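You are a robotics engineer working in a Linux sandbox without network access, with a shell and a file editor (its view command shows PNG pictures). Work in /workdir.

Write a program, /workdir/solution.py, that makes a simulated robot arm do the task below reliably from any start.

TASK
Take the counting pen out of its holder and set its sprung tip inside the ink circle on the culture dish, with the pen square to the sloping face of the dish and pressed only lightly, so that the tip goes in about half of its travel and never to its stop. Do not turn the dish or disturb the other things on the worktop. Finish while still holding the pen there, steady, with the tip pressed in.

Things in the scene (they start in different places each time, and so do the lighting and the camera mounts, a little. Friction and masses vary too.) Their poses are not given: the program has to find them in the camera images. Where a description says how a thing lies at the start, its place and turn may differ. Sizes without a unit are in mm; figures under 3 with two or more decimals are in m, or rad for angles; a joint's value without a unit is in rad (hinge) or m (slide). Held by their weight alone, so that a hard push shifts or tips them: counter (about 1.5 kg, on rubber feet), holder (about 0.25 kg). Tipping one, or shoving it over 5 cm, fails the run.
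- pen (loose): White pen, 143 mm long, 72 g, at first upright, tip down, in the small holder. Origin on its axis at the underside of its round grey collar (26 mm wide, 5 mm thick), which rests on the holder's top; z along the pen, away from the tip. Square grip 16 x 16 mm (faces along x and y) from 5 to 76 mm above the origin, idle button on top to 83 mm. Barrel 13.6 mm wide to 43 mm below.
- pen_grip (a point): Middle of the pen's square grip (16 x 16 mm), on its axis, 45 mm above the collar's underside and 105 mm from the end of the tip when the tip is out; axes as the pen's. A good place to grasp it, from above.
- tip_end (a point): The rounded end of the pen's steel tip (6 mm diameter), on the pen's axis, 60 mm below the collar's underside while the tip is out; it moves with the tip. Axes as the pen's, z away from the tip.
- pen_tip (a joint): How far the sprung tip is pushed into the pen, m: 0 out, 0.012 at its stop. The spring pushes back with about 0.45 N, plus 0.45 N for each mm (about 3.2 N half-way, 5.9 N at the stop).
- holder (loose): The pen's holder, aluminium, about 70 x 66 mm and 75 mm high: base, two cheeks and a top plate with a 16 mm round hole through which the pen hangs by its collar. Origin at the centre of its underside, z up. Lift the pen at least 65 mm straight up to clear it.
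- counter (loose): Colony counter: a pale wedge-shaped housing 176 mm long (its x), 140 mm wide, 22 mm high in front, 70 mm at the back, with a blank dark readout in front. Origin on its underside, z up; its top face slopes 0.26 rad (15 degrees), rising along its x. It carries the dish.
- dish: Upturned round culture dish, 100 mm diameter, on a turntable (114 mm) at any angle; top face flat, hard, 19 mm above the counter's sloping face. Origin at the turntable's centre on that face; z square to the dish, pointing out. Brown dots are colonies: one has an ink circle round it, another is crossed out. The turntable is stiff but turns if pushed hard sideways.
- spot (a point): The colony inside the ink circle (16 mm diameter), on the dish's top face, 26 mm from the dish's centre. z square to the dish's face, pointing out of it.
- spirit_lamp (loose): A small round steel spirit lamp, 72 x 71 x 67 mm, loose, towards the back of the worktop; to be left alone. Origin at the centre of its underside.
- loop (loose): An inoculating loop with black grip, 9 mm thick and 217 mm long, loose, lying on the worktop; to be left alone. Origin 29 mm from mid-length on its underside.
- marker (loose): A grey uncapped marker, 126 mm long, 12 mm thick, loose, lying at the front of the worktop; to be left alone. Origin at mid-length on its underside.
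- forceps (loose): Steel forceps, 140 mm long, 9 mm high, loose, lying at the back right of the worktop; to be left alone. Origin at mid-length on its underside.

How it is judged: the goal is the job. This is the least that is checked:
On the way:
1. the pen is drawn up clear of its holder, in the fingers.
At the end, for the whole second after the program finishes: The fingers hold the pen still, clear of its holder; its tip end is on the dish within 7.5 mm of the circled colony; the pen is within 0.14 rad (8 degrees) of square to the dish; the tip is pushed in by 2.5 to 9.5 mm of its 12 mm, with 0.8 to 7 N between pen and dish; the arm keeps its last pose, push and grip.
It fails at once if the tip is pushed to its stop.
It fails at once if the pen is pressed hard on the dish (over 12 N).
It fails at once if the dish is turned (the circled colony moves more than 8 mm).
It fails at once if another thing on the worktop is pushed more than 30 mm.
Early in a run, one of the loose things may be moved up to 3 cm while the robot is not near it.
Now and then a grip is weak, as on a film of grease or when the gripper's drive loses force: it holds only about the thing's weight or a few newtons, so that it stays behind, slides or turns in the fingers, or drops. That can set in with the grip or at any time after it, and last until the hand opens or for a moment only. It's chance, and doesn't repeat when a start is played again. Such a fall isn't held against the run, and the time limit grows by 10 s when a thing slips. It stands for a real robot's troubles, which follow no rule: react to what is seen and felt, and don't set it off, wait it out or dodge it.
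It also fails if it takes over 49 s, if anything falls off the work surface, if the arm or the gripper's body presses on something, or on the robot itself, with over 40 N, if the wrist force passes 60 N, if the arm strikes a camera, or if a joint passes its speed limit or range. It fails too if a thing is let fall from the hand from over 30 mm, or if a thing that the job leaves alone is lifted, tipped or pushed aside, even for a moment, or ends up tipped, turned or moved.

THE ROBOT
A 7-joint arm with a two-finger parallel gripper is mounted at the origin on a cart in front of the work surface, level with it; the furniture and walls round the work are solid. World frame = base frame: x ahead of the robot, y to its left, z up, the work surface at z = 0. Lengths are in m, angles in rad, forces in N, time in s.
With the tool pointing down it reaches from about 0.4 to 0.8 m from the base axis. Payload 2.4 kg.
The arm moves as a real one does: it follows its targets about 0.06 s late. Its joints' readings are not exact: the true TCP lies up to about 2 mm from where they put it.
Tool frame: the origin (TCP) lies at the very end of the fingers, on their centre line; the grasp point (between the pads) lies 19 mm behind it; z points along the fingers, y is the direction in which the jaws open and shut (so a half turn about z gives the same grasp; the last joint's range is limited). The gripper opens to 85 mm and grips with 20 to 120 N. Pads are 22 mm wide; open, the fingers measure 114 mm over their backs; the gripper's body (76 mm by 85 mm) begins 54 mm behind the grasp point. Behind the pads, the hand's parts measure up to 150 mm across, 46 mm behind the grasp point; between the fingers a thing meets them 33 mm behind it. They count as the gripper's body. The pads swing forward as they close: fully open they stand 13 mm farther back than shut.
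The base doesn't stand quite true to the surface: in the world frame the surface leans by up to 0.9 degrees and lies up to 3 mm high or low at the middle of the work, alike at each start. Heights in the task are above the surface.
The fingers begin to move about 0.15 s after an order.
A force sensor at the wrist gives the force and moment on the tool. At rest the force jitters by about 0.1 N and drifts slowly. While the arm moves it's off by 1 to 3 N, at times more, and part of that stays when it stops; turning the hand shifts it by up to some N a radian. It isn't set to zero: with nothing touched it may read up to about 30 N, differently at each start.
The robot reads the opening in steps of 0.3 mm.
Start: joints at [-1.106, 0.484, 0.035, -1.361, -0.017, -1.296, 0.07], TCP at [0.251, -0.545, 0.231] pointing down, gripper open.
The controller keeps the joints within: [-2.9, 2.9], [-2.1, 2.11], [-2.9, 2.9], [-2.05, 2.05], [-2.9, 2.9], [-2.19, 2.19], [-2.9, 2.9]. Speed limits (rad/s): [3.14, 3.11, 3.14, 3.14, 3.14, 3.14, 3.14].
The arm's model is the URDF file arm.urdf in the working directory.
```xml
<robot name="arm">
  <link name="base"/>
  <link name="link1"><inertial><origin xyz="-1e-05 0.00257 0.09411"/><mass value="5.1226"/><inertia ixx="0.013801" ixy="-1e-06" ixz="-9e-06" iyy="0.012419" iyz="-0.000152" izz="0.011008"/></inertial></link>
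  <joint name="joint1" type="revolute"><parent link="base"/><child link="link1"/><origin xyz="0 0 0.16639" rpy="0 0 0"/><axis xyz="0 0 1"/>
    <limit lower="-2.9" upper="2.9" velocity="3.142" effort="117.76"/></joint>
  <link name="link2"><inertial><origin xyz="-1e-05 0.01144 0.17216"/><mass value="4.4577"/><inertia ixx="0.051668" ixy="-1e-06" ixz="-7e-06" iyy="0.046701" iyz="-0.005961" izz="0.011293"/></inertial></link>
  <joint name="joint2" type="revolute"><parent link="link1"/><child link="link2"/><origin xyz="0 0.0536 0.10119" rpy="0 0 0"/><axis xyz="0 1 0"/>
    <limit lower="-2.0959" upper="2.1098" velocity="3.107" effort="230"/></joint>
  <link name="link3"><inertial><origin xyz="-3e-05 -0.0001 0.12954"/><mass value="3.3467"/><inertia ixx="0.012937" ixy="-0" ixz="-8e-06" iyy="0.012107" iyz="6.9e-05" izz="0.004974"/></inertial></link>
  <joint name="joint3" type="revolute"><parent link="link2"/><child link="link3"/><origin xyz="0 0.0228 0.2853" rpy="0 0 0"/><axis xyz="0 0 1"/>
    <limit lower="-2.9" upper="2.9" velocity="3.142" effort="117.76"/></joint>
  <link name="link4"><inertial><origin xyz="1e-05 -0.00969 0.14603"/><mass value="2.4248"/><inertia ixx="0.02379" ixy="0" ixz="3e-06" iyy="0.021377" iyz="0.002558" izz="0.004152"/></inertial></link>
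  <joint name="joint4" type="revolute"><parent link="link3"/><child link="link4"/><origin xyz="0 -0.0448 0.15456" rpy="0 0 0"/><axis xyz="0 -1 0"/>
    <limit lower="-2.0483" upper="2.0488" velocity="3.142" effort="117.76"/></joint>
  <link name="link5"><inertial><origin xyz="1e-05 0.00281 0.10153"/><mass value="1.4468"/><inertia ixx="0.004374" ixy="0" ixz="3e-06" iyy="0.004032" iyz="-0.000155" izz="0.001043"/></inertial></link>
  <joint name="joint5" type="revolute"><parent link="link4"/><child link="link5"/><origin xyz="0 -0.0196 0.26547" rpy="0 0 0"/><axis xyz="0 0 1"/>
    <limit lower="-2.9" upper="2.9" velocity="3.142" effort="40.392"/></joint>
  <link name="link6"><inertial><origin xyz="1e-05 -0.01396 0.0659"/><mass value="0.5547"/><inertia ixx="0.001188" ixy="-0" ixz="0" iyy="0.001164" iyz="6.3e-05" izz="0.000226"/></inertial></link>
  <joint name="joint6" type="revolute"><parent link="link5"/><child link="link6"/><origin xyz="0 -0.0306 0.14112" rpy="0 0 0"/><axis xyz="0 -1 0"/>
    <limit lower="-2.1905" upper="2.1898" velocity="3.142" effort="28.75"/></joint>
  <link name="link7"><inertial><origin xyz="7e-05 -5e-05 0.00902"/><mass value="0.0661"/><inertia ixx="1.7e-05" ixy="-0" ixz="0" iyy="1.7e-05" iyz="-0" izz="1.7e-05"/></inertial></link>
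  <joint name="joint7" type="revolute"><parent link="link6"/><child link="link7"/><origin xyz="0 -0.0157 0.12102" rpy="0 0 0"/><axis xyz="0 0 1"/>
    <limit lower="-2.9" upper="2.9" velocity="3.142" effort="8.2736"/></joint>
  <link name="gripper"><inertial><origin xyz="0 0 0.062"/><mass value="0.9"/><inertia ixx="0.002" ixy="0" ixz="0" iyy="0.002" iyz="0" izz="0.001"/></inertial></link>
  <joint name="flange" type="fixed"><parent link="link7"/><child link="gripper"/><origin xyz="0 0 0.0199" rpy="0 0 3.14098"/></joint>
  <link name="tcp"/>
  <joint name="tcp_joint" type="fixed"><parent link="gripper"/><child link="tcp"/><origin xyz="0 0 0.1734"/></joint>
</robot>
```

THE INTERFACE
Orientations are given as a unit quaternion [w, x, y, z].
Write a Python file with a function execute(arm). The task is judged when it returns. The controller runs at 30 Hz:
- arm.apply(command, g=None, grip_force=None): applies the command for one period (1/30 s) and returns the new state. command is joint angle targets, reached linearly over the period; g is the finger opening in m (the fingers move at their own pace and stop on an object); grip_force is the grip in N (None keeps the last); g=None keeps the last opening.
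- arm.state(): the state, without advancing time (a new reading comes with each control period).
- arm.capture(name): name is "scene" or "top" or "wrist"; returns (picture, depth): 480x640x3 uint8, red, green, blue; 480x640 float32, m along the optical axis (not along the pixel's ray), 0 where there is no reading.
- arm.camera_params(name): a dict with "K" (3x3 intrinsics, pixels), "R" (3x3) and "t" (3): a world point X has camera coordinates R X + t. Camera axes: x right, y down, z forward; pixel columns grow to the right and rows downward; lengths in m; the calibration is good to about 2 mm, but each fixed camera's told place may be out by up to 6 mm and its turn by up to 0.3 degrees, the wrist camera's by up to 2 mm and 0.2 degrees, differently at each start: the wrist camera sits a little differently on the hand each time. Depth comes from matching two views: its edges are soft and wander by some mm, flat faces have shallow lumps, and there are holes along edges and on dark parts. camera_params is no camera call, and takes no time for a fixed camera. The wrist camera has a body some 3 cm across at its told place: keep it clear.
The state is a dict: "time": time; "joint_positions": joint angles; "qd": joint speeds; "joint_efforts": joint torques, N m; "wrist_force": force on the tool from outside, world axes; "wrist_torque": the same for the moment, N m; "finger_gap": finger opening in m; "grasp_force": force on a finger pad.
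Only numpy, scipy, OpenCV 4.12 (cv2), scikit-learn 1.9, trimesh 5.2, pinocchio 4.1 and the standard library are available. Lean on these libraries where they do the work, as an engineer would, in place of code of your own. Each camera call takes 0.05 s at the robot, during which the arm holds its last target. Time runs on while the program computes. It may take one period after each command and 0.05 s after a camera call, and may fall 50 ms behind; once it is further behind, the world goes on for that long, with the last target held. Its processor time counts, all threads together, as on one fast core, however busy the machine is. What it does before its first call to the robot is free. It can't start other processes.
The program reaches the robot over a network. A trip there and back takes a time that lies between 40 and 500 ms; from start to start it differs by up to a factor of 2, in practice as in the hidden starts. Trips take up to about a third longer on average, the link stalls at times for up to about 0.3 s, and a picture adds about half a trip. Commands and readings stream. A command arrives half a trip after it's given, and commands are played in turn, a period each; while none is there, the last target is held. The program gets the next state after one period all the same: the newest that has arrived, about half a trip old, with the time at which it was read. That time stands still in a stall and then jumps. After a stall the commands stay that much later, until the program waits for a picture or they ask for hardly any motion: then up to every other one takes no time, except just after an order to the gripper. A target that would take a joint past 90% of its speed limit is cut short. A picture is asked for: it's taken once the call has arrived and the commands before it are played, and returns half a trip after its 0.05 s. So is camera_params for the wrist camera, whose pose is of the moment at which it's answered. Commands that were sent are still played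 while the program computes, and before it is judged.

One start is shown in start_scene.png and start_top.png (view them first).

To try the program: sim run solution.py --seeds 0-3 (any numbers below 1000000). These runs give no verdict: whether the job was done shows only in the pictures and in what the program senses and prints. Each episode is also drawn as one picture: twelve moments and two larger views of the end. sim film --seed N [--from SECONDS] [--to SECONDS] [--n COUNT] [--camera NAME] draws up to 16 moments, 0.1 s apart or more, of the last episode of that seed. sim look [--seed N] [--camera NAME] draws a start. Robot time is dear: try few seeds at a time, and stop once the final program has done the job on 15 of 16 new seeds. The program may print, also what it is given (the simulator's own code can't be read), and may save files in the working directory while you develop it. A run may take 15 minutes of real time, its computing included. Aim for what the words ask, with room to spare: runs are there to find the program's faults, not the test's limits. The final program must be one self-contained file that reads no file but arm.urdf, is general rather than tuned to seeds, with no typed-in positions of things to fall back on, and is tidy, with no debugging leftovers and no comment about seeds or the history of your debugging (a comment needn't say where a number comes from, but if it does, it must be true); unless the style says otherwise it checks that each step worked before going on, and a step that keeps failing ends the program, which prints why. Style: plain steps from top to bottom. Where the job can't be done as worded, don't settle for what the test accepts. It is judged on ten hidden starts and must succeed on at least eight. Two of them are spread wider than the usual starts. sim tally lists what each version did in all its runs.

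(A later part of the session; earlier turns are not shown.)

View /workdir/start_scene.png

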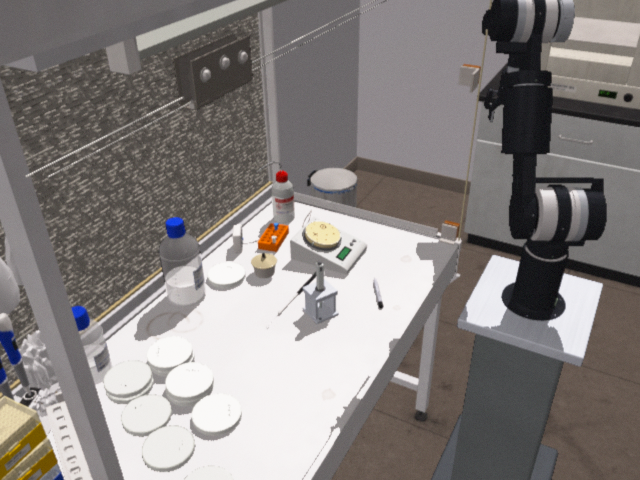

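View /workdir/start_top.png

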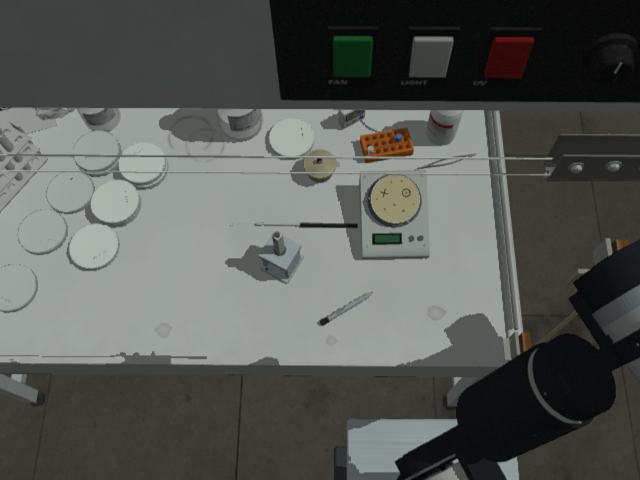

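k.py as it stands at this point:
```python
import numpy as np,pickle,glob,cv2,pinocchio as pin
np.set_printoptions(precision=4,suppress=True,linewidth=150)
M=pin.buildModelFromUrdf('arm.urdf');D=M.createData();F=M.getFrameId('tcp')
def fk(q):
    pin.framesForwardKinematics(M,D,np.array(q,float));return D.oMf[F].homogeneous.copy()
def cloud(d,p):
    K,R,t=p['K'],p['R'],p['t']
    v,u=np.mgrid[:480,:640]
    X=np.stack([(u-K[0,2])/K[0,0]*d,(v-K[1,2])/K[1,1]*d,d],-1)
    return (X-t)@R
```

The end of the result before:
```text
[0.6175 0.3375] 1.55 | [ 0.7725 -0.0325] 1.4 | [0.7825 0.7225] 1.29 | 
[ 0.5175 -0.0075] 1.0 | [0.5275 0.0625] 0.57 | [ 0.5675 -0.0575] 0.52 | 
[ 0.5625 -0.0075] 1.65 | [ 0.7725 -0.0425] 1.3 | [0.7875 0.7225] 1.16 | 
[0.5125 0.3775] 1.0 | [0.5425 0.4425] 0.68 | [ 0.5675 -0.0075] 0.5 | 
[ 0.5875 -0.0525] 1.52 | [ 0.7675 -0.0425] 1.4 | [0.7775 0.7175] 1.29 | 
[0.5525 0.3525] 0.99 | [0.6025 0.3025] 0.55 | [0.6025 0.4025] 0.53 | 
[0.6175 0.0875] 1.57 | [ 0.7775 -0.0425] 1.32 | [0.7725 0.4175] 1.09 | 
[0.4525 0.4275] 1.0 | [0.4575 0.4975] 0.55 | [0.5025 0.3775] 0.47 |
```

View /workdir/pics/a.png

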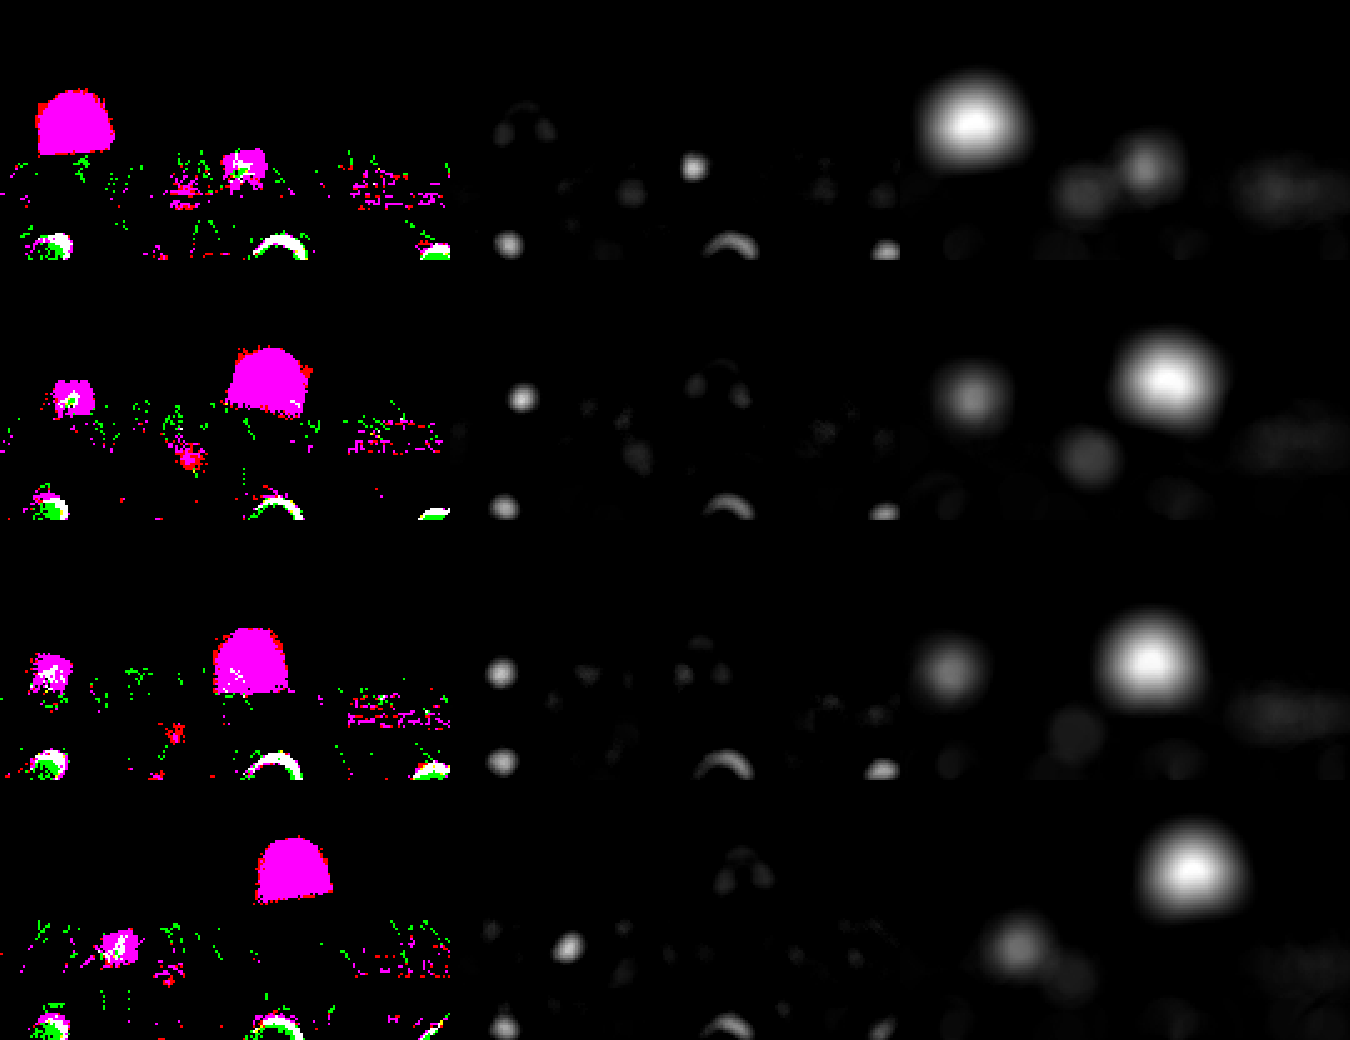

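```bash
cd /workdir; cat > probe1.py <<'E'
import numpy as np,pickle,cv2,pinocchio as pin
from scipy.spatial.transform import Rotation as Rot, Slerp
M=pin.buildModelFromUrdf('arm.urdf');D=M.createData();F=M.getFrameId('tcp')
def fk(q):
    pin.framesForwardKinematics(M,D,np.array(q,float));return D.oMf[F].homogeneous.copy()
def cloud(d,p):
    K,R,t=p['K'],p['R'],p['t']
    v,u=np.mgrid[:480,:640]
    X=np.stack([(u-K[0,2])/K[0,0]*d,(v-K[1,2])/K[1,1]*d,d],-1)
    return (X-t)@R
def ik(p,R,q):
    q=q.copy()
    for _ in range(100):
        T=fk(q); e=np.r_[p-T[:3,3],pin.log3(R@T[:3,:3].T)]
        if np.linalg.norm(e)<1e-5: break
        J=pin.computeFrameJacobian(M,D,q,F,pin.LOCAL_WORLD_ALIGNED); J[:,2]=0
        dq=J.T@np.linalg.solve(J@J.T+1e-5*np.eye(6),e); q+=dq*min(1,.3/abs(dq).max())
    return q
def down(y): return Rot.from_euler('z',y).as_matrix()@np.diag([1.,-1,-1])
CELL=.005; LO=np.array([.28,-.15]); SH=(90,160)
def plan(P,z0,z1):
    ij=((P[(P[:,2]>z0)&(P[:,2]<z1),:2]-LO)/CELL).astype(int)
    g=np.zeros(SH,'f4'); g[ij[:,0],ij[:,1]]=1; return g
def share(g,r0,r1):
    n=int(r1/CELL); r=np.hypot(*np.mgrid[-n:n+1,-n:n+1])*CELL
    k=((r>=r0)&(r<=r1)).astype('f4'); return cv2.filter2D(g,-1,k/k.sum(),borderType=cv2.BORDER_CONSTANT)
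def execute(arm):
    o={};log=[]
    s=arm.state(); q=s['joint_positions'].copy(); tag=int(abs(s['wrist_force'][0])*1e4)
    def cap(k,n='wrist'):
        im,d=arm.capture(n); o[k]=(im,d,arm.camera_params(n),arm.state())
    def mj(g,T,**k):
        nonlocal q
        a=q; n=int(T*30)
        for i in range(1,n+1):
            u=i/n; u=u**3*(10-15*u+6*u*u); q=a+(g-a)*u; log.append((q,arm.apply(q,**k)))
    cap('top','top');cap('scene','scene')
    P=np.vstack([cloud(*o[n][1:3])[o[n][1]>0] for n in('top','scene')])
    P=P[((P[:,:2]>LO)&(P[:,:2]<LO+np.array(SH)*CELL)).all(1)]
    plate=plan(P,.06,.09); tall=plan(P,.105,.17)
    sp=share(plate,0,.03)+share(tall,0,.015)-2*share(tall,.03,.06)-2*share(plate,.055,.075)
    sd=share(plan(P,.055,.1),0,.055)-share(tall,0,.07)
    pen,dish=[LO+(np.array(np.unravel_index(s.argmax(),SH))+.5)*CELL for s in(sp,sd)]
    print(pen,dish)
    f=np.array([q[0],-.65,0,-2,0,-(np.pi-2+.65),0]); mj(f,1.8)
    f=f.copy(); f[0]=.25; mj(f,1.5)
    seed=np.array([0,.4,0,-1.4,0,-1.3,0])
    def go(p,R,T): mj(ik(np.array(p),R,seed),T); mj(q,.3)
    go([*dish,.25],down(0),2); cap('dish0')
    go([*dish,.17],down(0),1); cap('dish1')
    go([*dish,.26],down(0),1)
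    go([*pen,.26],down(0),1.5); cap('pen0')
    go([*pen,.19],down(0),1); cap('pen1')
    go([pen[0]+.03,pen[1],.19],down(0),1); cap('pen2')
    mj(q,1,g=.016); cap('pen3')
    o['log']=log
    pickle.dump(o,open('d/p1_%d.pkl'%tag,'wb'))
E
sim run probe1.py --seeds 0-1; ls d pics
```

```text
seed 0: stopped at 1.06 s: the arm or the gripper's body pressed on something with over 40 N (arm wrist1 on hood_c7) (1.06 s, 0.06 s of it while the program computed)
  peaks (forces smoothed over 0.04 s; joint_speed as a share of its limit): {'wrist_N': 9.47, 'joint_speed': 0.32}
  printed:
    [ 0.5925 -0.0475] [0.5525 0.3525]
seed 1: stopped at 1.03 s: the arm or the gripper's body pressed on something with over 40 N (arm wrist1 on hood_c7) (1.03 s, 0.06 s of it while the program computed)
  peaks (forces smoothed over 0.04 s; joint_speed as a share of its limit): {'wrist_N': 9.2, 'joint_speed': 0.32}
  printed:
    [0.6125 0.0875] [0.4475 0.4375]
seed 0 drawn, picture: /workdir/pics/film_6_0.png
seed 1 drawn, picture: /workdir/pics/film_6_1.png
2 run
d:
p0_2468.pkl
p0_29824.pkl
p0_32976.pkl
p0_9285.pkl

pics:
a.png
b.png
film_6_0.png
film_6_1.png
look_1.png
look_2.png
look_3.png
```

View /workdir/pics/film_6_0.png

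```bash
cd /workdir; cat > v4.py <<'E'
from k import *
a=np.array([-1.106,0.484,0.035,-1.361,-0.017,-1.296,0.07]);f=np.array([a[0],-.65,0,-2,0,-(np.pi-2+.65),0])
for u in np.linspace(0,1,11):
    T=fk(a+(f-a)*u); print(round(u,1),T[:3,3],[D.oMi[i].translation.round(3) for i in (4,5,6,7)])
E
python v4.py
```

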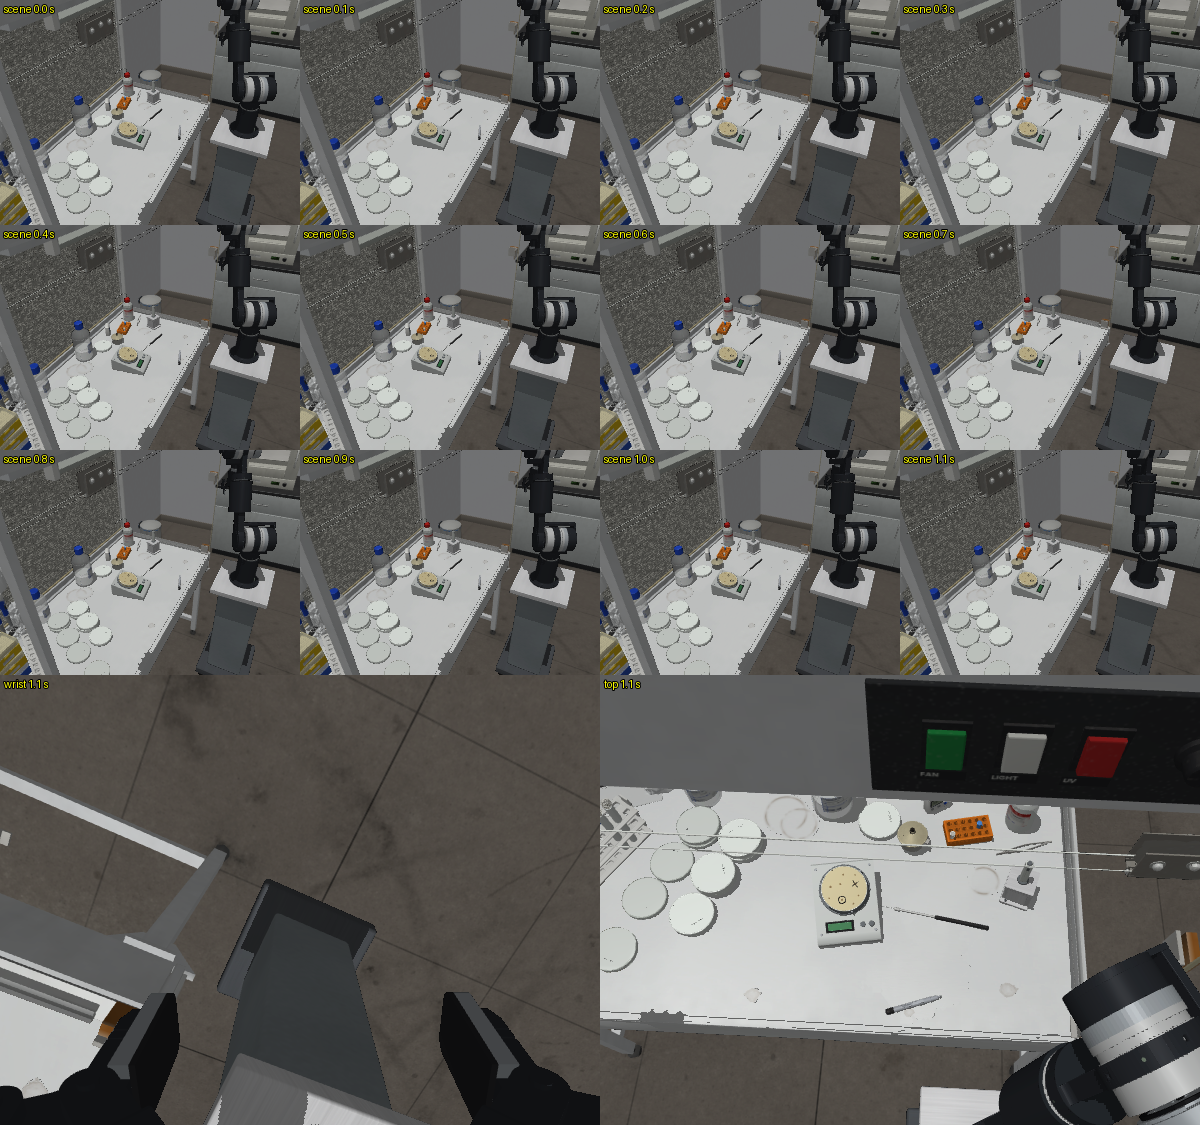

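```text
0.0 [ 0.2507 -0.5453  0.2316] [array([ 0.121, -0.17 ,  0.656]), array([ 0.226, -0.404,  0.584]), array([ 0.264, -0.537,  0.546]), array([ 0.251, -0.545,  0.425])]
0.1 [ 0.2304 -0.51    0.2722] [array([ 0.1  , -0.129,  0.677]), array([ 0.206, -0.366,  0.618]), array([ 0.245, -0.502,  0.586]), array([ 0.231, -0.51 ,  0.465])]
0.2 [ 0.2088 -0.4719  0.3077] [array([ 0.079, -0.087,  0.693]), array([ 0.185, -0.326,  0.646]), array([ 0.224, -0.463,  0.622]), array([ 0.21 , -0.471,  0.501])]
0.3 [ 0.1863 -0.4315  0.3378] [array([ 0.057, -0.043,  0.703]), array([ 0.164, -0.285,  0.669]), array([ 0.202, -0.423,  0.652]), array([ 0.188, -0.431,  0.531])]
0.4 [ 0.1631 -0.3894  0.3624] [array([0.035, 0.001, 0.707]), array([ 0.141, -0.242,  0.687]), array([ 0.18 , -0.381,  0.677]), array([ 0.165, -0.388,  0.556])]
0.5 [ 0.1396 -0.3461  0.3813] [array([0.012, 0.046, 0.706]), array([ 0.118, -0.198,  0.699]), array([ 0.156, -0.337,  0.695]), array([ 0.141, -0.345,  0.575])]
0.6 [ 0.1161 -0.3022  0.3946] [array([-0.01 ,  0.09 ,  0.699]), array([ 0.095, -0.154,  0.705]), array([ 0.133, -0.294,  0.709]), array([ 0.118, -0.301,  0.588])]
0.7 [ 0.0929 -0.2583  0.4021] [array([-0.032,  0.134,  0.687]), array([ 0.072, -0.111,  0.706]), array([ 0.109, -0.25 ,  0.716]), array([ 0.094, -0.258,  0.595])]
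0.8 [ 0.0703 -0.215   0.4042] [array([-0.053,  0.175,  0.669]), array([ 0.05 , -0.068,  0.701]), array([ 0.086, -0.207,  0.718]), array([ 0.071, -0.214,  0.597])]
0.9 [ 0.0485 -0.1727  0.4009] [array([-0.072,  0.215,  0.646]), array([ 0.028, -0.027,  0.691]), array([ 0.063, -0.165,  0.715]), array([ 0.049, -0.172,  0.594])]
1.0 [ 0.0278 -0.1321  0.3925] [array([-0.091,  0.252,  0.618]), array([0.008, 0.012, 0.676]), array([ 0.042, -0.125,  0.707]), array([ 0.028, -0.132,  0.586])]
```

```bash
cd /workdir; cat > v5.py <<'E'
from k import *
a=np.zeros((900,1800,3),'u1')
for f in sorted(glob.glob('d/p0*')):
  o=pickle.load(open(f,'rb'))
  for n in('top','scene','wrist'):
    im,d,p=o[n]; P=cloud(d,p)
    e=cv2.morphologyEx(d,cv2.MORPH_GRADIENT,np.ones((3,3)))
    m=(d>0)&(e<.03*d)&(P[...,2]>-.3)&(abs(P[...,0])<1.49)&(abs(P[...,1])<1.49)&(P[...,2]<1.1)
    P=P[m]; c=cv2.applyColorMap((np.clip((P[:,2]+.3)/1.4,0,1)*255).astype('u1')[:,None],cv2.COLORMAP_TURBO)[:,0]
    a[((1.5-P[:,0])*300).astype(int),((1.5-P[:,1])*300).astype(int)]=c
    m=(abs(P[:,1])<.74)&(P[:,0]>-.2)&(P[:,0]<.6)
    a[((1.15-P[m,2])*600).astype(int),(900+(.75-P[m,1])*600).astype(int)]=c[m]
cv2.imwrite('pics/a.png',a)
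E
python v5.py; sim film --seed 0 --camera top --n 4 --from 0.7; sim film --seed 0 --camera foo
```

View /workdir/pics/a.png

```text
picture: /workdir/pics/part_0_0.png
refused: cameras: scene, top, wrist
```

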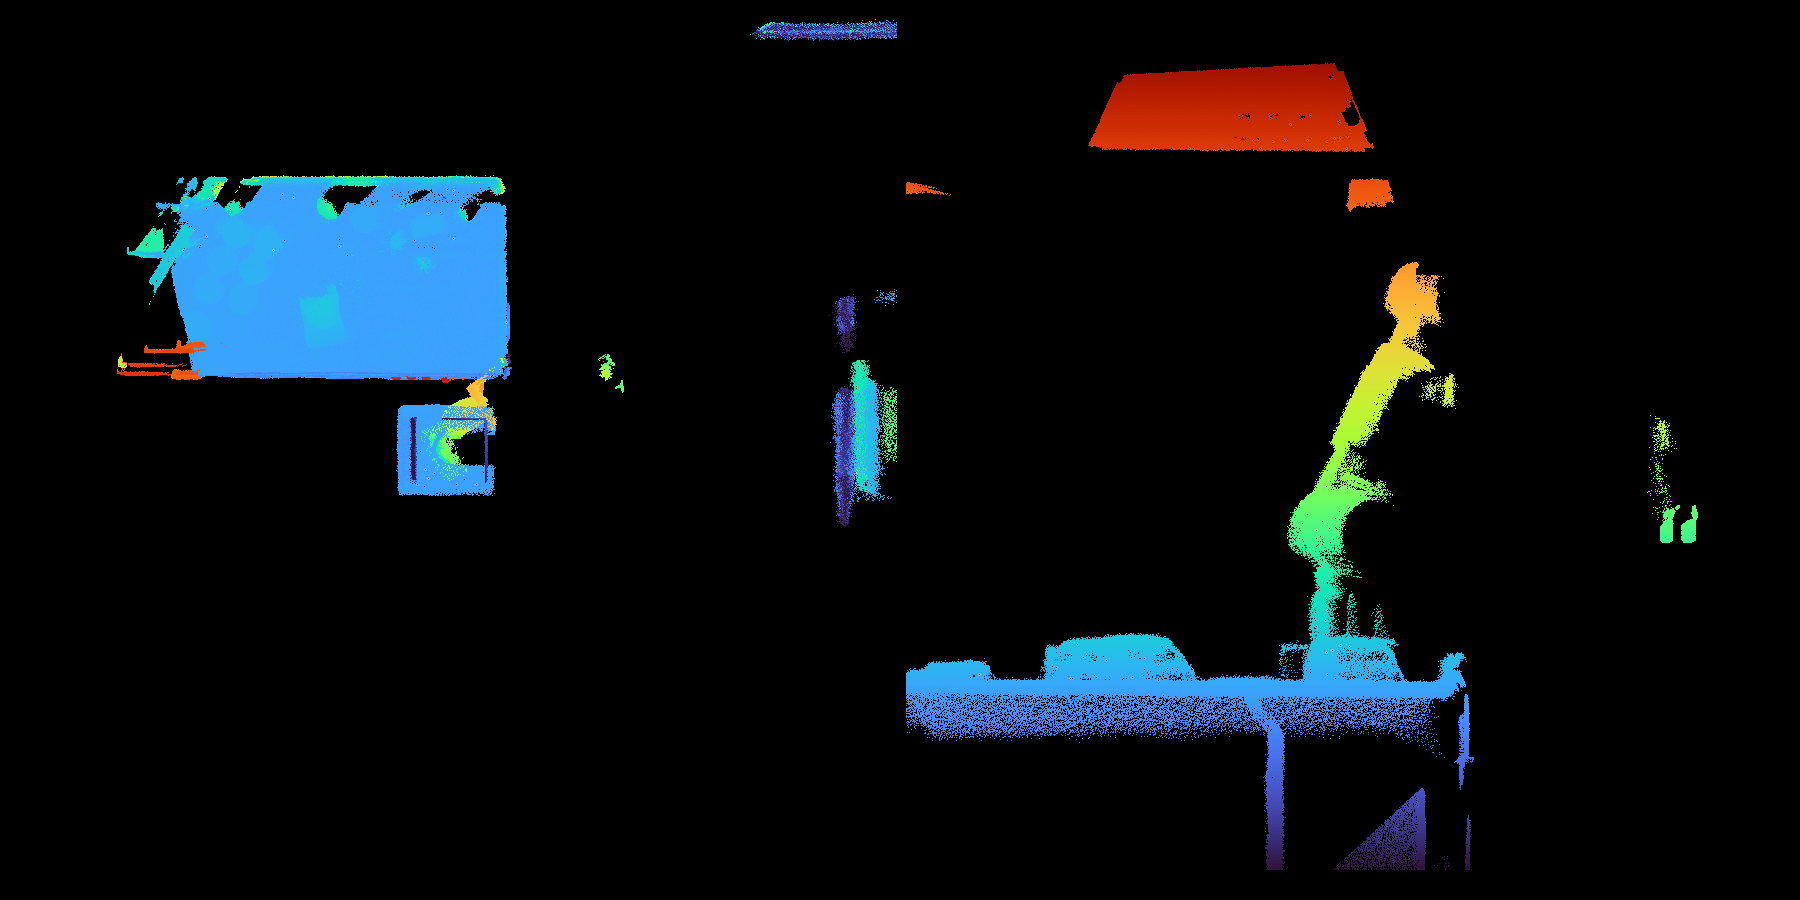

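```bash
cd /workdir; cat > probe2.py <<'E'
import numpy as np,pickle
def execute(arm):
    o={}
    q=arm.state()['joint_positions'].copy()
    def cap(k,n='wrist'):
        im,d=arm.capture(n); o[k]=(im,d,arm.camera_params(n),arm.state()); pickle.dump(o,open('d/p2.pkl','wb'))
    def mj(g,T):
        nonlocal q
        a=q; n=int(T*30); g=np.array(g,float)
        for i in range(1,n+1):
            u=i/n; u=u**3*(10-15*u+6*u*u); q=a+(g-a)*u; arm.apply(q)
        for i in range(8): arm.apply(q)
    cap('s0','scene')
    g=q.copy(); g[0]=-1.9; mj(g,1.5); cap('s1','scene'); cap('t1','top')
    mj([-1.9,.484,0,-1.361,-1.57,-1.57,0],2.5); cap('w0')
    mj([-1.9,.484,0,-1.361,-1.57,-2.1,0],1); cap('w1')
    mj([-1.9,.484,0,-1.361,-2.0,-2.1,0],1); cap('w2')
    mj([-1.9,.484,0,-1.361,-1.1,-2.1,0],1.5); cap('w3')
    mj([-1.9,-.65,0,-2,0,-1.79,0],2.5); cap('s2','scene'); cap('t2','top')
E
python -c "
from k import *
for a in(-1.57,1.57): print(fk([-1.9,.484,0,-1.361,a,-2.1,0]))"
```

```text
[[-0.7463 -0.0888 -0.6597 -0.3928]
 [-0.6229 -0.2564  0.7391 -0.3475]
 [-0.2347  0.9625  0.136   0.6342]
 [ 0.      0.      0.      1.    ]]
[[ 0.2091  0.0869  0.974   0.1288]
 [-0.9496  0.2559  0.181  -0.4992]
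 [-0.2335 -0.9628  0.136   0.545 ]
 [ 0.      0.      0.      1.    ]]
```

```bash
cd /workdir; python - <<'E'
import re
s=open('probe2.py').read()
a=s.index("    mj([-1.9,.484,0,-1.361,-1.57,-1.57"); b=s.index("    mj([-1.9,-.65")
s=s[:a]+"""    mj([-2.1,.484,0,-1.361,1.57,-1.9,0],2.5); cap('w0')
    mj([-2.1,.484,0,-1.361,2.2,-1.9,0],1); cap('w1')
    mj([-2.1,.484,0,-1.361,1.0,-1.9,0],1.5); cap('w2')
"""+s[b:]
open('probe2.py','w').write(s)
E
sim run probe2.py --seeds 0; python -c "
from k import *
o=pickle.load(open('d/p2.pkl','rb'))
L=[o[k][0][...,::-1] for k in o if k!='s0']
while len(L)%3: L.append(L[0]*0)
cv2.imwrite('pics/a.png',np.vstack([np.hstack(L[i:i+3]) for i in range(0,len(L),3)]));print(o.keys())"
```

View /workdir/pics/a.png

```text
seed 0: ran (12.76 s)
  peaks (forces smoothed over 0.04 s; joint_speed as a share of its limit): {'wrist_N': 1.94, 'joint_speed': 0.48}
seed 0 drawn, picture: /workdir/pics/film_7_0.png
1 run
dict_keys(['s0', 's1', 't1', 'w0', 'w1', 'w2', 's2', 't2'])
```

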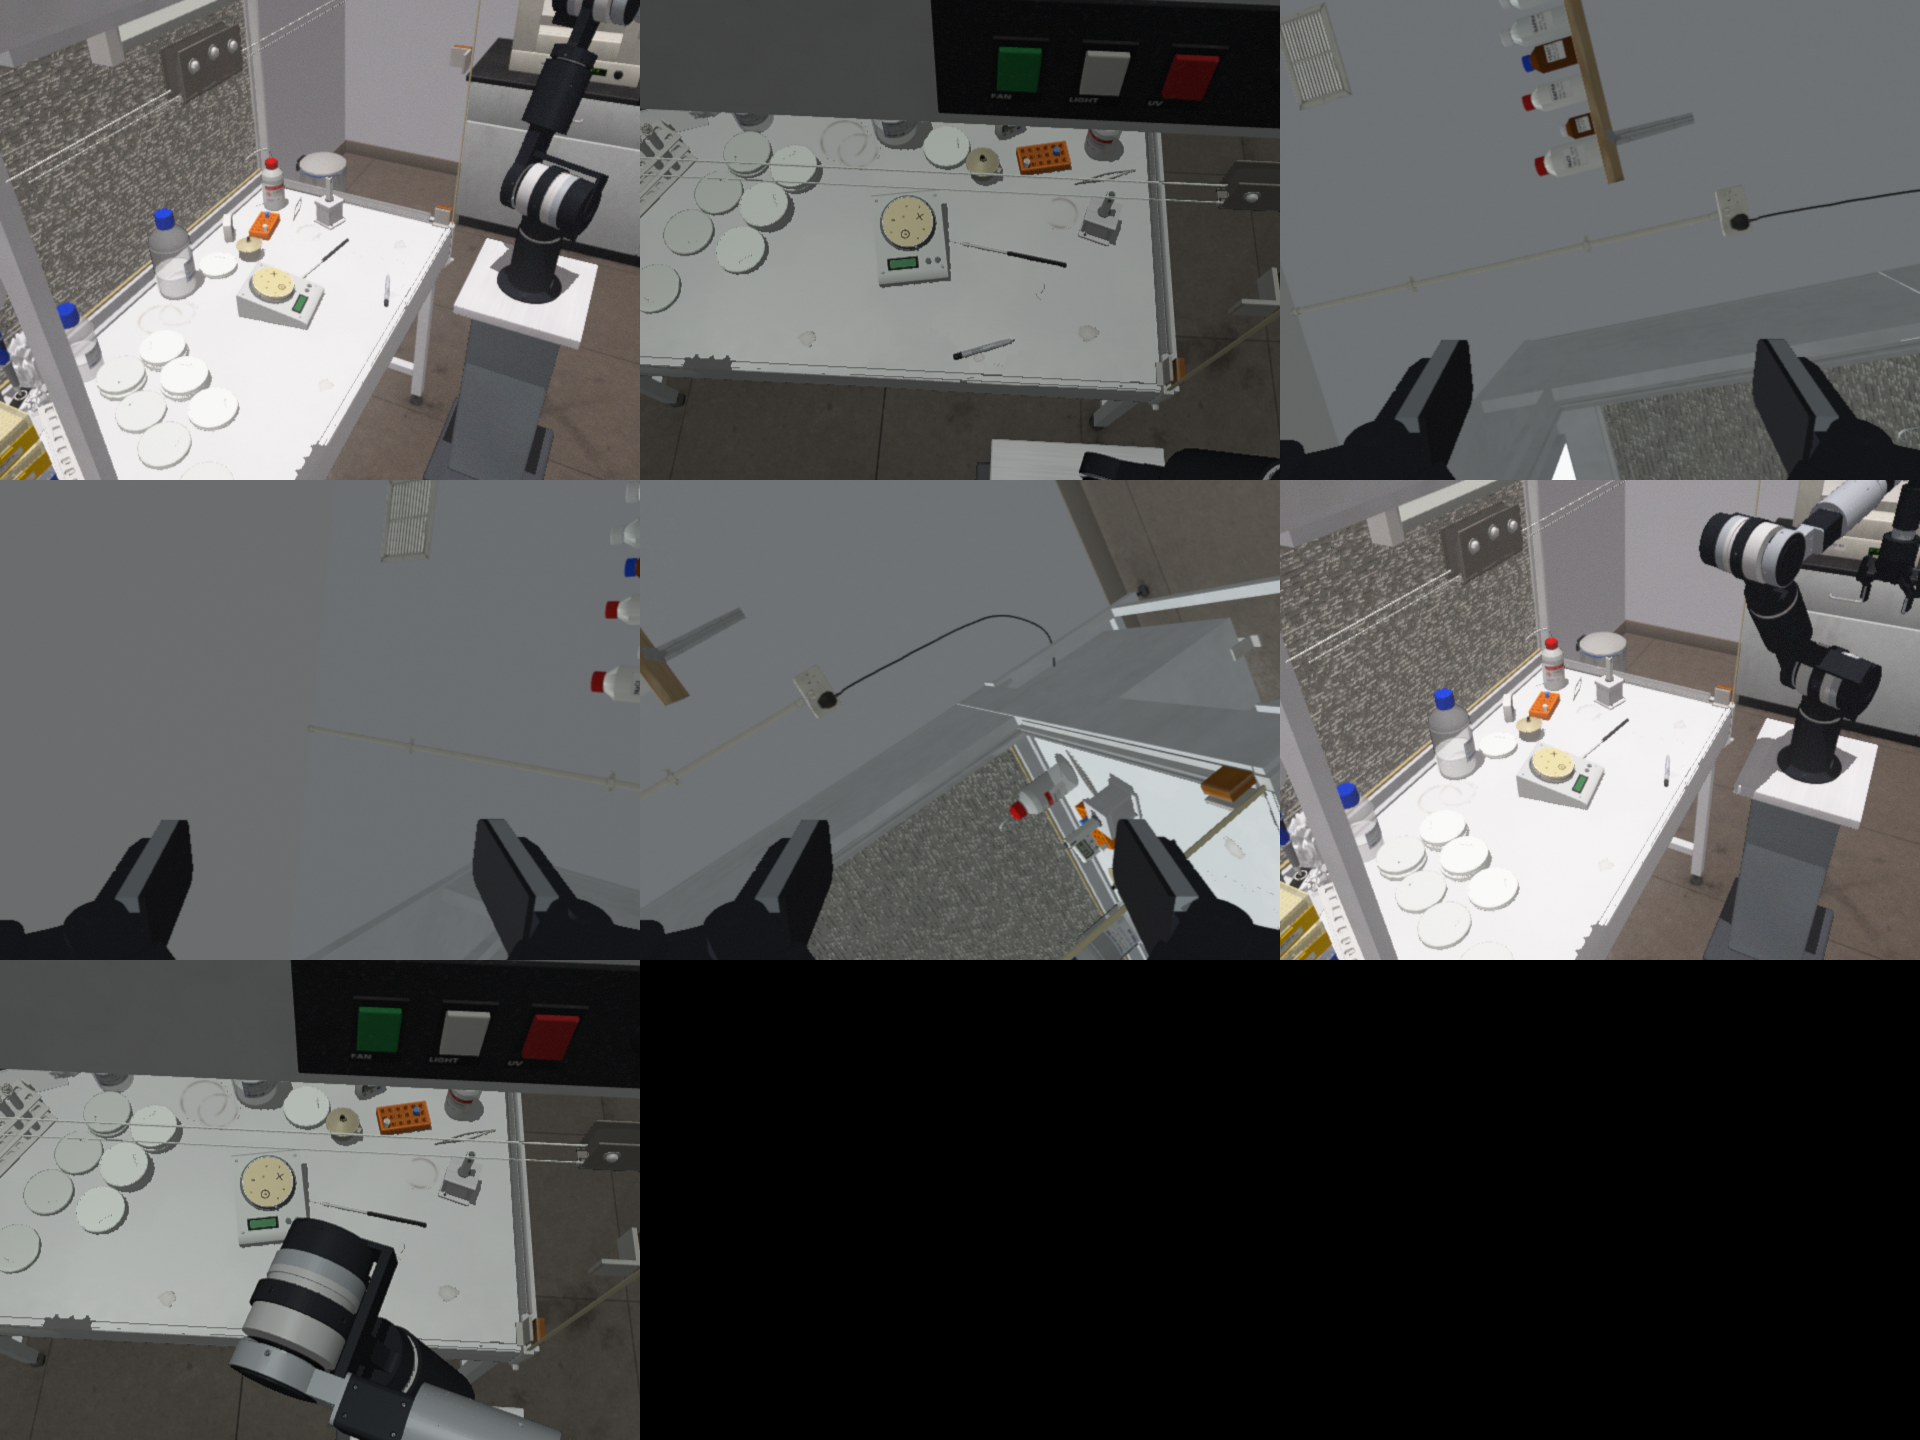

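```bash
cd /workdir; cat > probe3.py <<'E'
import numpy as np,pinocchio as pin
np.set_printoptions(precision=3,suppress=True,linewidth=170)
M=pin.buildModelFromUrdf('arm.urdf');D=M.createData()
def execute(arm):
    s=arm.state(); a=s['joint_positions'].copy()
    f=np.array([a[0],-.65,0,-2,0,-(np.pi-2+.65),0]); H=[]
    for i in range(400):
        u=min(i*.006,.15)+max(0,i-25)*.0012
        s=arm.apply(a+(f-a)*u); r=s['joint_efforts']-pin.computeGeneralizedGravity(M,D,s['joint_positions']); H.append(r)
        if i>40 and abs(r-np.mean(H[-12:-4],0)).max()>1.5:
            print(i,u,s['joint_positions'],r-np.mean(H[-12:-4],0))
            for k in range(12):
                s=arm.apply(a+(f-a)*(u-.002*k)); print(s['joint_positions'],s['joint_efforts']-pin.computeGeneralizedGravity(M,D,s['joint_positions'])-np.mean(H[-12:-4],0))
            return
        if i%20==0: print(i,u,r)
E
sim run probe3.py --seeds 0
python - <<'E'
from k import *
o=pickle.load(open('d/p2.pkl','rb'))
im,d,p,s=o['t2'];P=cloud(d,p);fk(s['joint_positions'])
e=cv2.morphologyEx(d,cv2.MORPH_GRADIENT,np.ones((3,3)))
m=(d>0)&(e<.02)&(P[...,2]>.58)&(P[...,2]<.78)&(P[...,0]<.3)&(P[...,1]>.1)
X=(P[m]-D.oMi[4].translation)@D.oMi[4].rotation
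print(np.percentile(X,[1,50,99],axis=0))
E
```

```text
seed 0: ran (3.13 s)
  peaks (forces smoothed over 0.04 s; joint_speed as a share of its limit): {'wrist_N': 1.02, 'joint_speed': 0.08}
  printed:
    0 0.0 [-0.017 -4.047  0.059  0.083  0.006  0.001 -0.001]
    20 0.12 [-0.076 -4.66  -2.449 -2.766  0.722 -0.456 -0.133]
    40 0.16799999999999998 [-0.135 -4.52  -2.81  -2.427  0.692 -0.43  -0.129]
    41 0.1692 [-1.106  0.299  0.03  -1.467 -0.014 -1.378  0.059] [-0.022 -3.486 -0.646 -0.261 -0.116 -0.038  0.001]
    [-1.106  0.298  0.03  -1.467 -0.014 -1.378  0.059] [-0.024 -3.34  -0.74  -0.299 -0.113 -0.048 -0.002]
    [-1.106  0.296  0.03  -1.468 -0.014 -1.379  0.058] [-0.028 -3.216 -0.907 -0.31  -0.102 -0.051  0.002]
    [-1.106  0.294  0.03  -1.469 -0.014 -1.38   0.058] [-0.027 -1.752 -0.468 -0.036 -0.095 -0.023  0.005]
    [-1.106  0.293  0.03  -1.469 -0.014 -1.38   0.058] [-0.034  5.835 -0.078  1.374 -0.111  0.148  0.001]
    [-1.106  0.293  0.029 -1.469 -0.014 -1.38   0.058] [-0.038 12.336  0.176  3.845 -0.14   0.526  0.041]
    [-1.106  0.294  0.029 -1.469 -0.014 -1.38   0.058] [-0.042 12.728  0.208  5.426 -0.152  0.864  0.064]
    [-1.106  0.296  0.029 -1.469 -0.014 -1.38   0.058] [-0.053 10.293  0.369  5.951 -0.188  1.039  0.133]
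    [-1.106  0.298  0.029 -1.468 -0.014 -1.379  0.058] [-0.057  8.593  0.524  5.67  -0.21   0.934  0.181]
    [-1.106  0.3    0.029 -1.466 -0.014 -1.377  0.058] [-0.049  6.601  0.724  5.222 -0.245  0.843  0.248]
    [-1.106  0.304  0.029 -1.464 -0.014 -1.376  0.059] [-0.065  5.251  1.01   4.802 -0.291  0.834  0.262]
    [-1.106  0.307  0.029 -1.463 -0.014 -1.374  0.059] [-0.054  4.82   1.248  4.652 -0.319  0.839  0.266]
    [-1.106  0.31   0.029 -1.461 -0.014 -1.373  0.059] [-0.067  4.678  1.499  4.629 -0.366  0.834  0.264]
seed 0 drawn, picture: /workdir/pics/film_8_0.png
1 run
[[-0.0585 -0.0389 -0.0334]
 [-0.0375  0.0213  0.0371]
 [ 0.001   0.1297  0.1612]]
```

```bash
cd /workdir; sed -i 's/i>40 and/i>55 and/; s/max()>1.5/max()>4/; s/range(400)/range(330)/; s/i%20==0/i%40==0/' probe3.py; sim run probe3.py --seeds 0
```

```text
seed 0: ran (5.33 s)
  peaks (forces smoothed over 0.04 s; joint_speed as a share of its limit): {'wrist_N': 1.02, 'joint_speed': 0.08}
  printed:
    0 0.0 [-0.017 -4.047  0.059  0.083  0.006  0.001 -0.001]
    40 0.16799999999999998 [-0.135 -4.52  -2.81  -2.427  0.692 -0.43  -0.129]
    80 0.21599999999999997 [-0.258 -4.081 -2.487 -2.491  0.692 -0.434 -0.131]
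    107 0.24839999999999998 [-1.107  0.209  0.026 -1.517 -0.013 -1.417  0.053] [ 0.349 -5.165  1.077 -0.334  0.072  0.022 -0.004]
    [-1.107  0.208  0.026 -1.518 -0.013 -1.418  0.053] [ 1.311 -8.589  1.589 -0.73  -0.081  0.003 -0.007]
    [-1.107  0.208  0.026 -1.518 -0.013 -1.418  0.053] [  1.949 -10.602   1.883  -0.949  -0.17   -0.002  -0.005]
    [-1.107  0.207  0.026 -1.519 -0.012 -1.419  0.053] [  2.953 -13.286   2.248  -1.195  -0.205  -0.003   0.004]
    [-1.108  0.206  0.026 -1.519 -0.012 -1.419  0.053] [ 3.872 -6.83   2.823  0.376 -0.217  0.169 -0.001]
    [-1.108  0.206  0.025 -1.52  -0.012 -1.419  0.053] [ 3.554  4.872  3.582  2.867 -0.277  0.561  0.04 ]
    [-1.108  0.206  0.025 -1.519 -0.012 -1.419  0.053] [ 3.524  9.16   3.967  4.704 -0.303  0.885  0.067]
    [-1.107  0.207  0.025 -1.519 -0.012 -1.419  0.053] [ 3.33  12.318  4.348  5.847 -0.371  1.069  0.131]
    [-1.107  0.208  0.025 -1.518 -0.012 -1.418  0.053] [ 1.972 13.206  4.689  5.951 -0.422  0.978  0.185]
    [-1.107  0.21   0.025 -1.517 -0.012 -1.416  0.053] [ 2.504 12.261  5.174  5.726 -0.462  0.923  0.253]
    [-1.107  0.213  0.025 -1.515 -0.012 -1.415  0.053] [ 2.432 10.901  5.783  5.185 -0.539  0.903  0.256]
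    [-1.107  0.214  0.025 -1.514 -0.012 -1.414  0.053] [ 2.462 10.178  5.594  4.971 -0.588  0.902  0.264]
    [-1.107  0.218  0.026 -1.512 -0.012 -1.413  0.053] [ 2.485  9.17   5.236  4.842 -0.664  0.89   0.262]
seed 0 drawn, picture: /workdir/pics/film_9_0.png
1 run
```

```bash
cd /workdir; cat > path.py <<'E'
from k import *
from scipy.interpolate import PchipInterpolator
a=np.array([-1.106,0.484,0.035,-1.361,-0.017,-1.296,0.07])
def w(q1,q2,q4): return [q1,q2,0,q4,0,-(np.pi-q2+q4),0]
W=[a,a,w(-2.05,.3,-1.6),w(-2.1,-.2,-1.95),w(-1.4,-.68,-2),w(0,-.68,-2),w(.2,-.1,-2),w(.2,-.1,-2)]
t=np.cumsum([0,.1,.9,.55,.7,1.,.8,.1])
S=PchipInterpolator(t,W)
for u in np.arange(0,t[-1],.15):
    q=S(u);T=fk(q);E=D.oMi[4];Wr=D.oMi[6]
    me=E.act(np.array([0,.13,0]));we=Wr.act(np.array([0,.11,0]));cam=T[:3,3]+T[:3,:3]@[.1,0,-.14]
    dist=lambda p:np.hypot(min(p[0]-.24,0),p[1]+.17)
    print(round(u,2),abs(S(u,1)).max().round(2),abs(S(u,2)).max().round(1),'elbow end',me,'wrist',Wr.translation,'pane',np.round([dist(me),dist(we),dist(cam),dist(T[:3,3])],3))
E
python path.py
```

```text
0.0 0.0 0.0 elbow end [ 0.235  -0.1082  0.6583] wrist [ 0.2643 -0.5375  0.5459] pane [0.062 0.315 0.466 0.375]
0.15 0.31 5.9 elbow end [ 0.234  -0.1098  0.6584] wrist [ 0.2598 -0.5393  0.5459] pane [0.06  0.317 0.468 0.377]
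0.3 1.04 3.8 elbow end [ 0.2198 -0.1304  0.6603] wrist [ 0.1982 -0.5596  0.546 ] pane [0.044 0.349 0.491 0.4  ]
0.45 1.44 1.6 elbow end [ 0.1899 -0.1618  0.6642] wrist [ 0.0842 -0.5775  0.5466] pane [0.051 0.39  0.534 0.446]
0.6 1.52 0.5 elbow end [ 0.1494 -0.1886  0.6697] wrist [-0.0503 -0.5668  0.548 ] pane [0.092 0.441 0.588 0.502]
0.75 1.28 2.7 elbow end [ 0.1102 -0.2013  0.6762] wrist [-0.1679 -0.5247  0.5502] pane [0.134 0.489 0.635 0.551]
0.9 0.71 4.9 elbow end [ 0.0859 -0.1988  0.6832] wrist [-0.2394 -0.4729  0.5535] pane [0.157 0.516 0.661 0.577]
1.05 0.56 3.8 elbow end [ 0.0865 -0.1819  0.6907] wrist [-0.2527 -0.4376  0.559 ] pane [0.154 0.508 0.654 0.569]
1.2 0.98 1.8 elbow end [ 0.1078 -0.1388  0.702 ] wrist [-0.2373 -0.3891  0.5751] pane [0.136 0.469 0.614 0.531]
1.35 1.1 1.6 elbow end [ 0.1406 -0.0796  0.7074] wrist [-0.2103 -0.3288  0.5955] pane [0.134 0.414 0.563 0.482]
1.5 0.92 3.8 elbow end [ 0.1743 -0.022   0.702 ] wrist [-0.1819 -0.2745  0.6173] pane [0.162 0.364 0.518 0.444]
1.65 0.89 4.2 elbow end [0.2011 0.0299 0.6898] wrist [-0.1521 -0.2369  0.6462] pane [0.204 0.319 0.48  0.414]
1.8 0.99 2.7 elbow end [0.218  0.1046 0.669 ] wrist [-0.1037 -0.2025  0.6746] pane [0.275 0.253 0.417 0.363]
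1.95 1.28 1.5 elbow end [0.2074 0.1891 0.6428] wrist [-0.0557 -0.1656  0.6954] pane [0.361 0.189 0.346 0.312]
2.1 1.33 2.6 elbow end [0.1665 0.2607 0.6196] wrist [-0.0211 -0.1329  0.7069] pane [0.437 0.155 0.286 0.279]
2.25 1.16 3.0 elbow end [0.1122 0.3    0.6096] wrist [ 0.0016 -0.1187  0.7105] pane [0.487 0.148 0.242 0.258]
2.4 1.51 1.8 elbow end [0.0497 0.3165 0.6096] wrist [ 0.0254 -0.116   0.7105] pane [0.522 0.146 0.198 0.234]
2.55 1.71 0.7 elbow end [-0.0282  0.3191  0.6096] wrist [ 0.0527 -0.1064  0.7105] pane [0.558 0.16  0.145 0.207]
2.7 1.74 0.4 elbow end [-0.1094  0.3011  0.6096] wrist [ 0.0783 -0.0893  0.7105] pane [0.587 0.189 0.095 0.185]
2.85 1.6 1.5 elbow end [-0.181   0.2643  0.6096] wrist [ 0.0981 -0.0669  0.7105] pane [0.605 0.224 0.074 0.173]
3.0 1.29 2.6 elbow end [-0.234   0.2187  0.6096] wrist [ 0.1103 -0.0441  0.7105] pane [0.613 0.256 0.096 0.173]
3.15 0.82 3.7 elbow end [-0.266   0.1785  0.6096] wrist [ 0.1159 -0.0259  0.7105] pane [0.614 0.28  0.125 0.179]
3.3 0.4 4.8 elbow end [-0.2776  0.156   0.6114] wrist [ 0.1205 -0.0161  0.7097] pane [0.612 0.291 0.142 0.182]
3.45 0.82 2.7 elbow end [-0.2563  0.1421  0.6332] wrist [ 0.1579 -0.0064  0.6981] pane [0.586 0.288 0.156 0.169]
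3.6 1.07 0.7 elbow end [-0.2079  0.1363  0.6648] wrist [0.2182 0.0091 0.6708] pane [0.543 0.29  0.176 0.165]
3.75 1.02 1.4 elbow end [-0.148   0.1391  0.6899] wrist [0.2785 0.0277 0.6309] pane [0.496 0.306 0.199 0.182]
3.9 0.66 3.4 elbow end [-0.0967  0.1459  0.7023] wrist [0.3216 0.0432 0.5916] pane [0.462 0.321 0.217 0.198]
4.05 0.0 0.0 elbow end [-0.0751  0.1497  0.7052] wrist [0.3377 0.0495 0.5738] pane [0.449 0.327 0.224 0.204]
```

```bash
cd /workdir; python - <<'E'
s=open('path.py').read()
s=s.replace("def w(q1,q2,q4): return [q1,q2,0,q4","def w(q1,q2,q3,q4): return [q1,q2,q3,q4")
a=s.index("W=[");b=s.index("S=Pch")
s=s[:a]+"""W=[a,a,w(-1.7,.3,-1.1,-1.7),w(-1.55,-.3,-1.1,-2),w(-1.15,-.68,-.4,-2),w(0,-.68,0,-2),w(.2,-.1,0,-2),w(.2,-.1,0,-2)]
t=np.cumsum([0,.1,1.1,.55,.65,1.,.8,.1])
"""+s[b:]
open('path.py','w').write(s)
E
python path.py
```

```text
0.0 0.0 0.0 elbow end [ 0.235  -0.1082  0.6583] wrist [ 0.2643 -0.5375  0.5459] pane [0.062 0.315 0.466 0.375]
0.15 0.27 5.1 elbow end [ 0.2348 -0.1093  0.6581] wrist [ 0.2596 -0.539   0.5459] pane [0.061 0.317 0.468 0.377]
0.3 0.92 3.6 elbow end [ 0.2309 -0.1247  0.6558] wrist [ 0.1951 -0.5546  0.5476] pane [0.046 0.346 0.491 0.403]
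0.45 1.34 2.0 elbow end [ 0.2191 -0.1531  0.652 ] wrist [ 0.0716 -0.5612  0.5544] pane [0.027 0.383 0.536 0.459]
0.6 1.53 0.5 elbow end [ 0.1956 -0.1862  0.6488] wrist [-0.0795 -0.5265  0.569 ] pane [0.047 0.435 0.599 0.535]
0.75 1.5 1.0 elbow end [ 0.1617 -0.2141  0.6479] wrist [-0.2163 -0.4407  0.5888] pane [0.09  0.49  0.662 0.608]
0.9 1.23 2.6 elbow end [ 0.1251 -0.2288  0.6506] wrist [-0.3067 -0.3259  0.6067] pane [0.129 0.535 0.708 0.659]
1.05 0.73 4.1 elbow end [ 0.0972 -0.2286  0.6567] wrist [-0.3455 -0.2217  0.6148] pane [0.154 0.559 0.73  0.682]
1.2 0.41 5.6 elbow end [ 0.088  -0.2157  0.6654] wrist [-0.3502 -0.1646  0.6087] pane [0.159 0.561 0.729 0.676]
1.35 1.09 3.5 elbow end [ 0.0966 -0.1689  0.6855] wrist [-0.3366 -0.1226  0.5961] pane [0.143 0.541 0.701 0.635]
1.5 1.38 1.1 elbow end [ 0.1094 -0.0826  0.7077] wrist [-0.3157 -0.0666  0.578 ] pane [0.157 0.513 0.655 0.568]
1.65 1.18 3.1 elbow end [0.1153 0.0114 0.7137] wrist [-0.2996 -0.0221  0.557 ] pane [0.22  0.494 0.609 0.504]
1.8 0.79 7.0 elbow end [0.1126 0.0797 0.7075] wrist [-0.2955 -0.0037  0.5516] pane [0.28  0.487 0.581 0.469]
1.95 1.18 3.7 elbow end [0.109  0.1454 0.6929] wrist [-0.2804 -0.0298  0.5685] pane [0.342 0.454 0.535 0.428]
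2.1 1.48 1.3 elbow end [0.0973 0.2115 0.6698] wrist [-0.2376 -0.0737  0.6043] pane [0.407 0.39  0.465 0.379]
2.25 1.29 2.9 elbow end [0.0725 0.2648 0.6448] wrist [-0.1735 -0.1057  0.644 ] pane [0.466 0.314 0.386 0.336]
2.4 0.78 6.2 elbow end [0.0389 0.2922 0.6305] wrist [-0.1147 -0.1234  0.6689] pane [0.504 0.255 0.32  0.302]
2.55 1.15 2.0 elbow end [-0.0051  0.3008  0.626 ] wrist [-0.0635 -0.1366  0.6812] pane [0.531 0.212 0.261 0.269]
2.7 1.37 1.0 elbow end [-0.0646  0.2997  0.6216] wrist [-0.0072 -0.1358  0.6913] pane [0.56  0.182 0.19  0.232]
2.85 1.44 0.5 elbow end [-0.1298  0.2831  0.6175] wrist [ 0.0447 -0.1177  0.6992] pane [0.585 0.183 0.121 0.198]
3.0 1.36 1.1 elbow end [-0.1901  0.2517  0.614 ] wrist [ 0.0836 -0.0869  0.7048] pane [0.602 0.212 0.077 0.178]
3.15 1.12 2.1 elbow end [-0.2369  0.2127  0.6114] wrist [ 0.1061 -0.0533  0.7083] pane [0.611 0.249 0.092 0.174]
3.3 0.74 3.1 elbow end [-0.2664  0.1772  0.6099] wrist [ 0.1155 -0.0274  0.7102] pane [0.614 0.278 0.124 0.179]
3.45 0.39 4.8 elbow end [-0.2775  0.1561  0.6114] wrist [ 0.1205 -0.0162  0.7097] pane [0.612 0.29  0.141 0.182]
3.6 0.82 2.7 elbow end [-0.2561  0.1425  0.6332] wrist [ 0.1579 -0.0066  0.6981] pane [0.586 0.288 0.155 0.168]
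3.75 1.07 0.7 elbow end [-0.2078  0.1366  0.6648] wrist [0.2182 0.0088 0.6708] pane [0.543 0.29  0.176 0.164]
3.9 1.02 1.4 elbow end [-0.1479  0.1392  0.6899] wrist [0.2785 0.0275 0.6309] pane [0.496 0.306 0.198 0.182]
4.05 0.66 3.4 elbow end [-0.0967  0.1459  0.7023] wrist [0.3216 0.0431 0.5916] pane [0.462 0.321 0.217 0.198]
4.2 0.0 0.0 elbow end [-0.0751  0.1497  0.7052] wrist [0.3377 0.0495 0.5738] pane [0.449 0.327 0.224 0.204]
```

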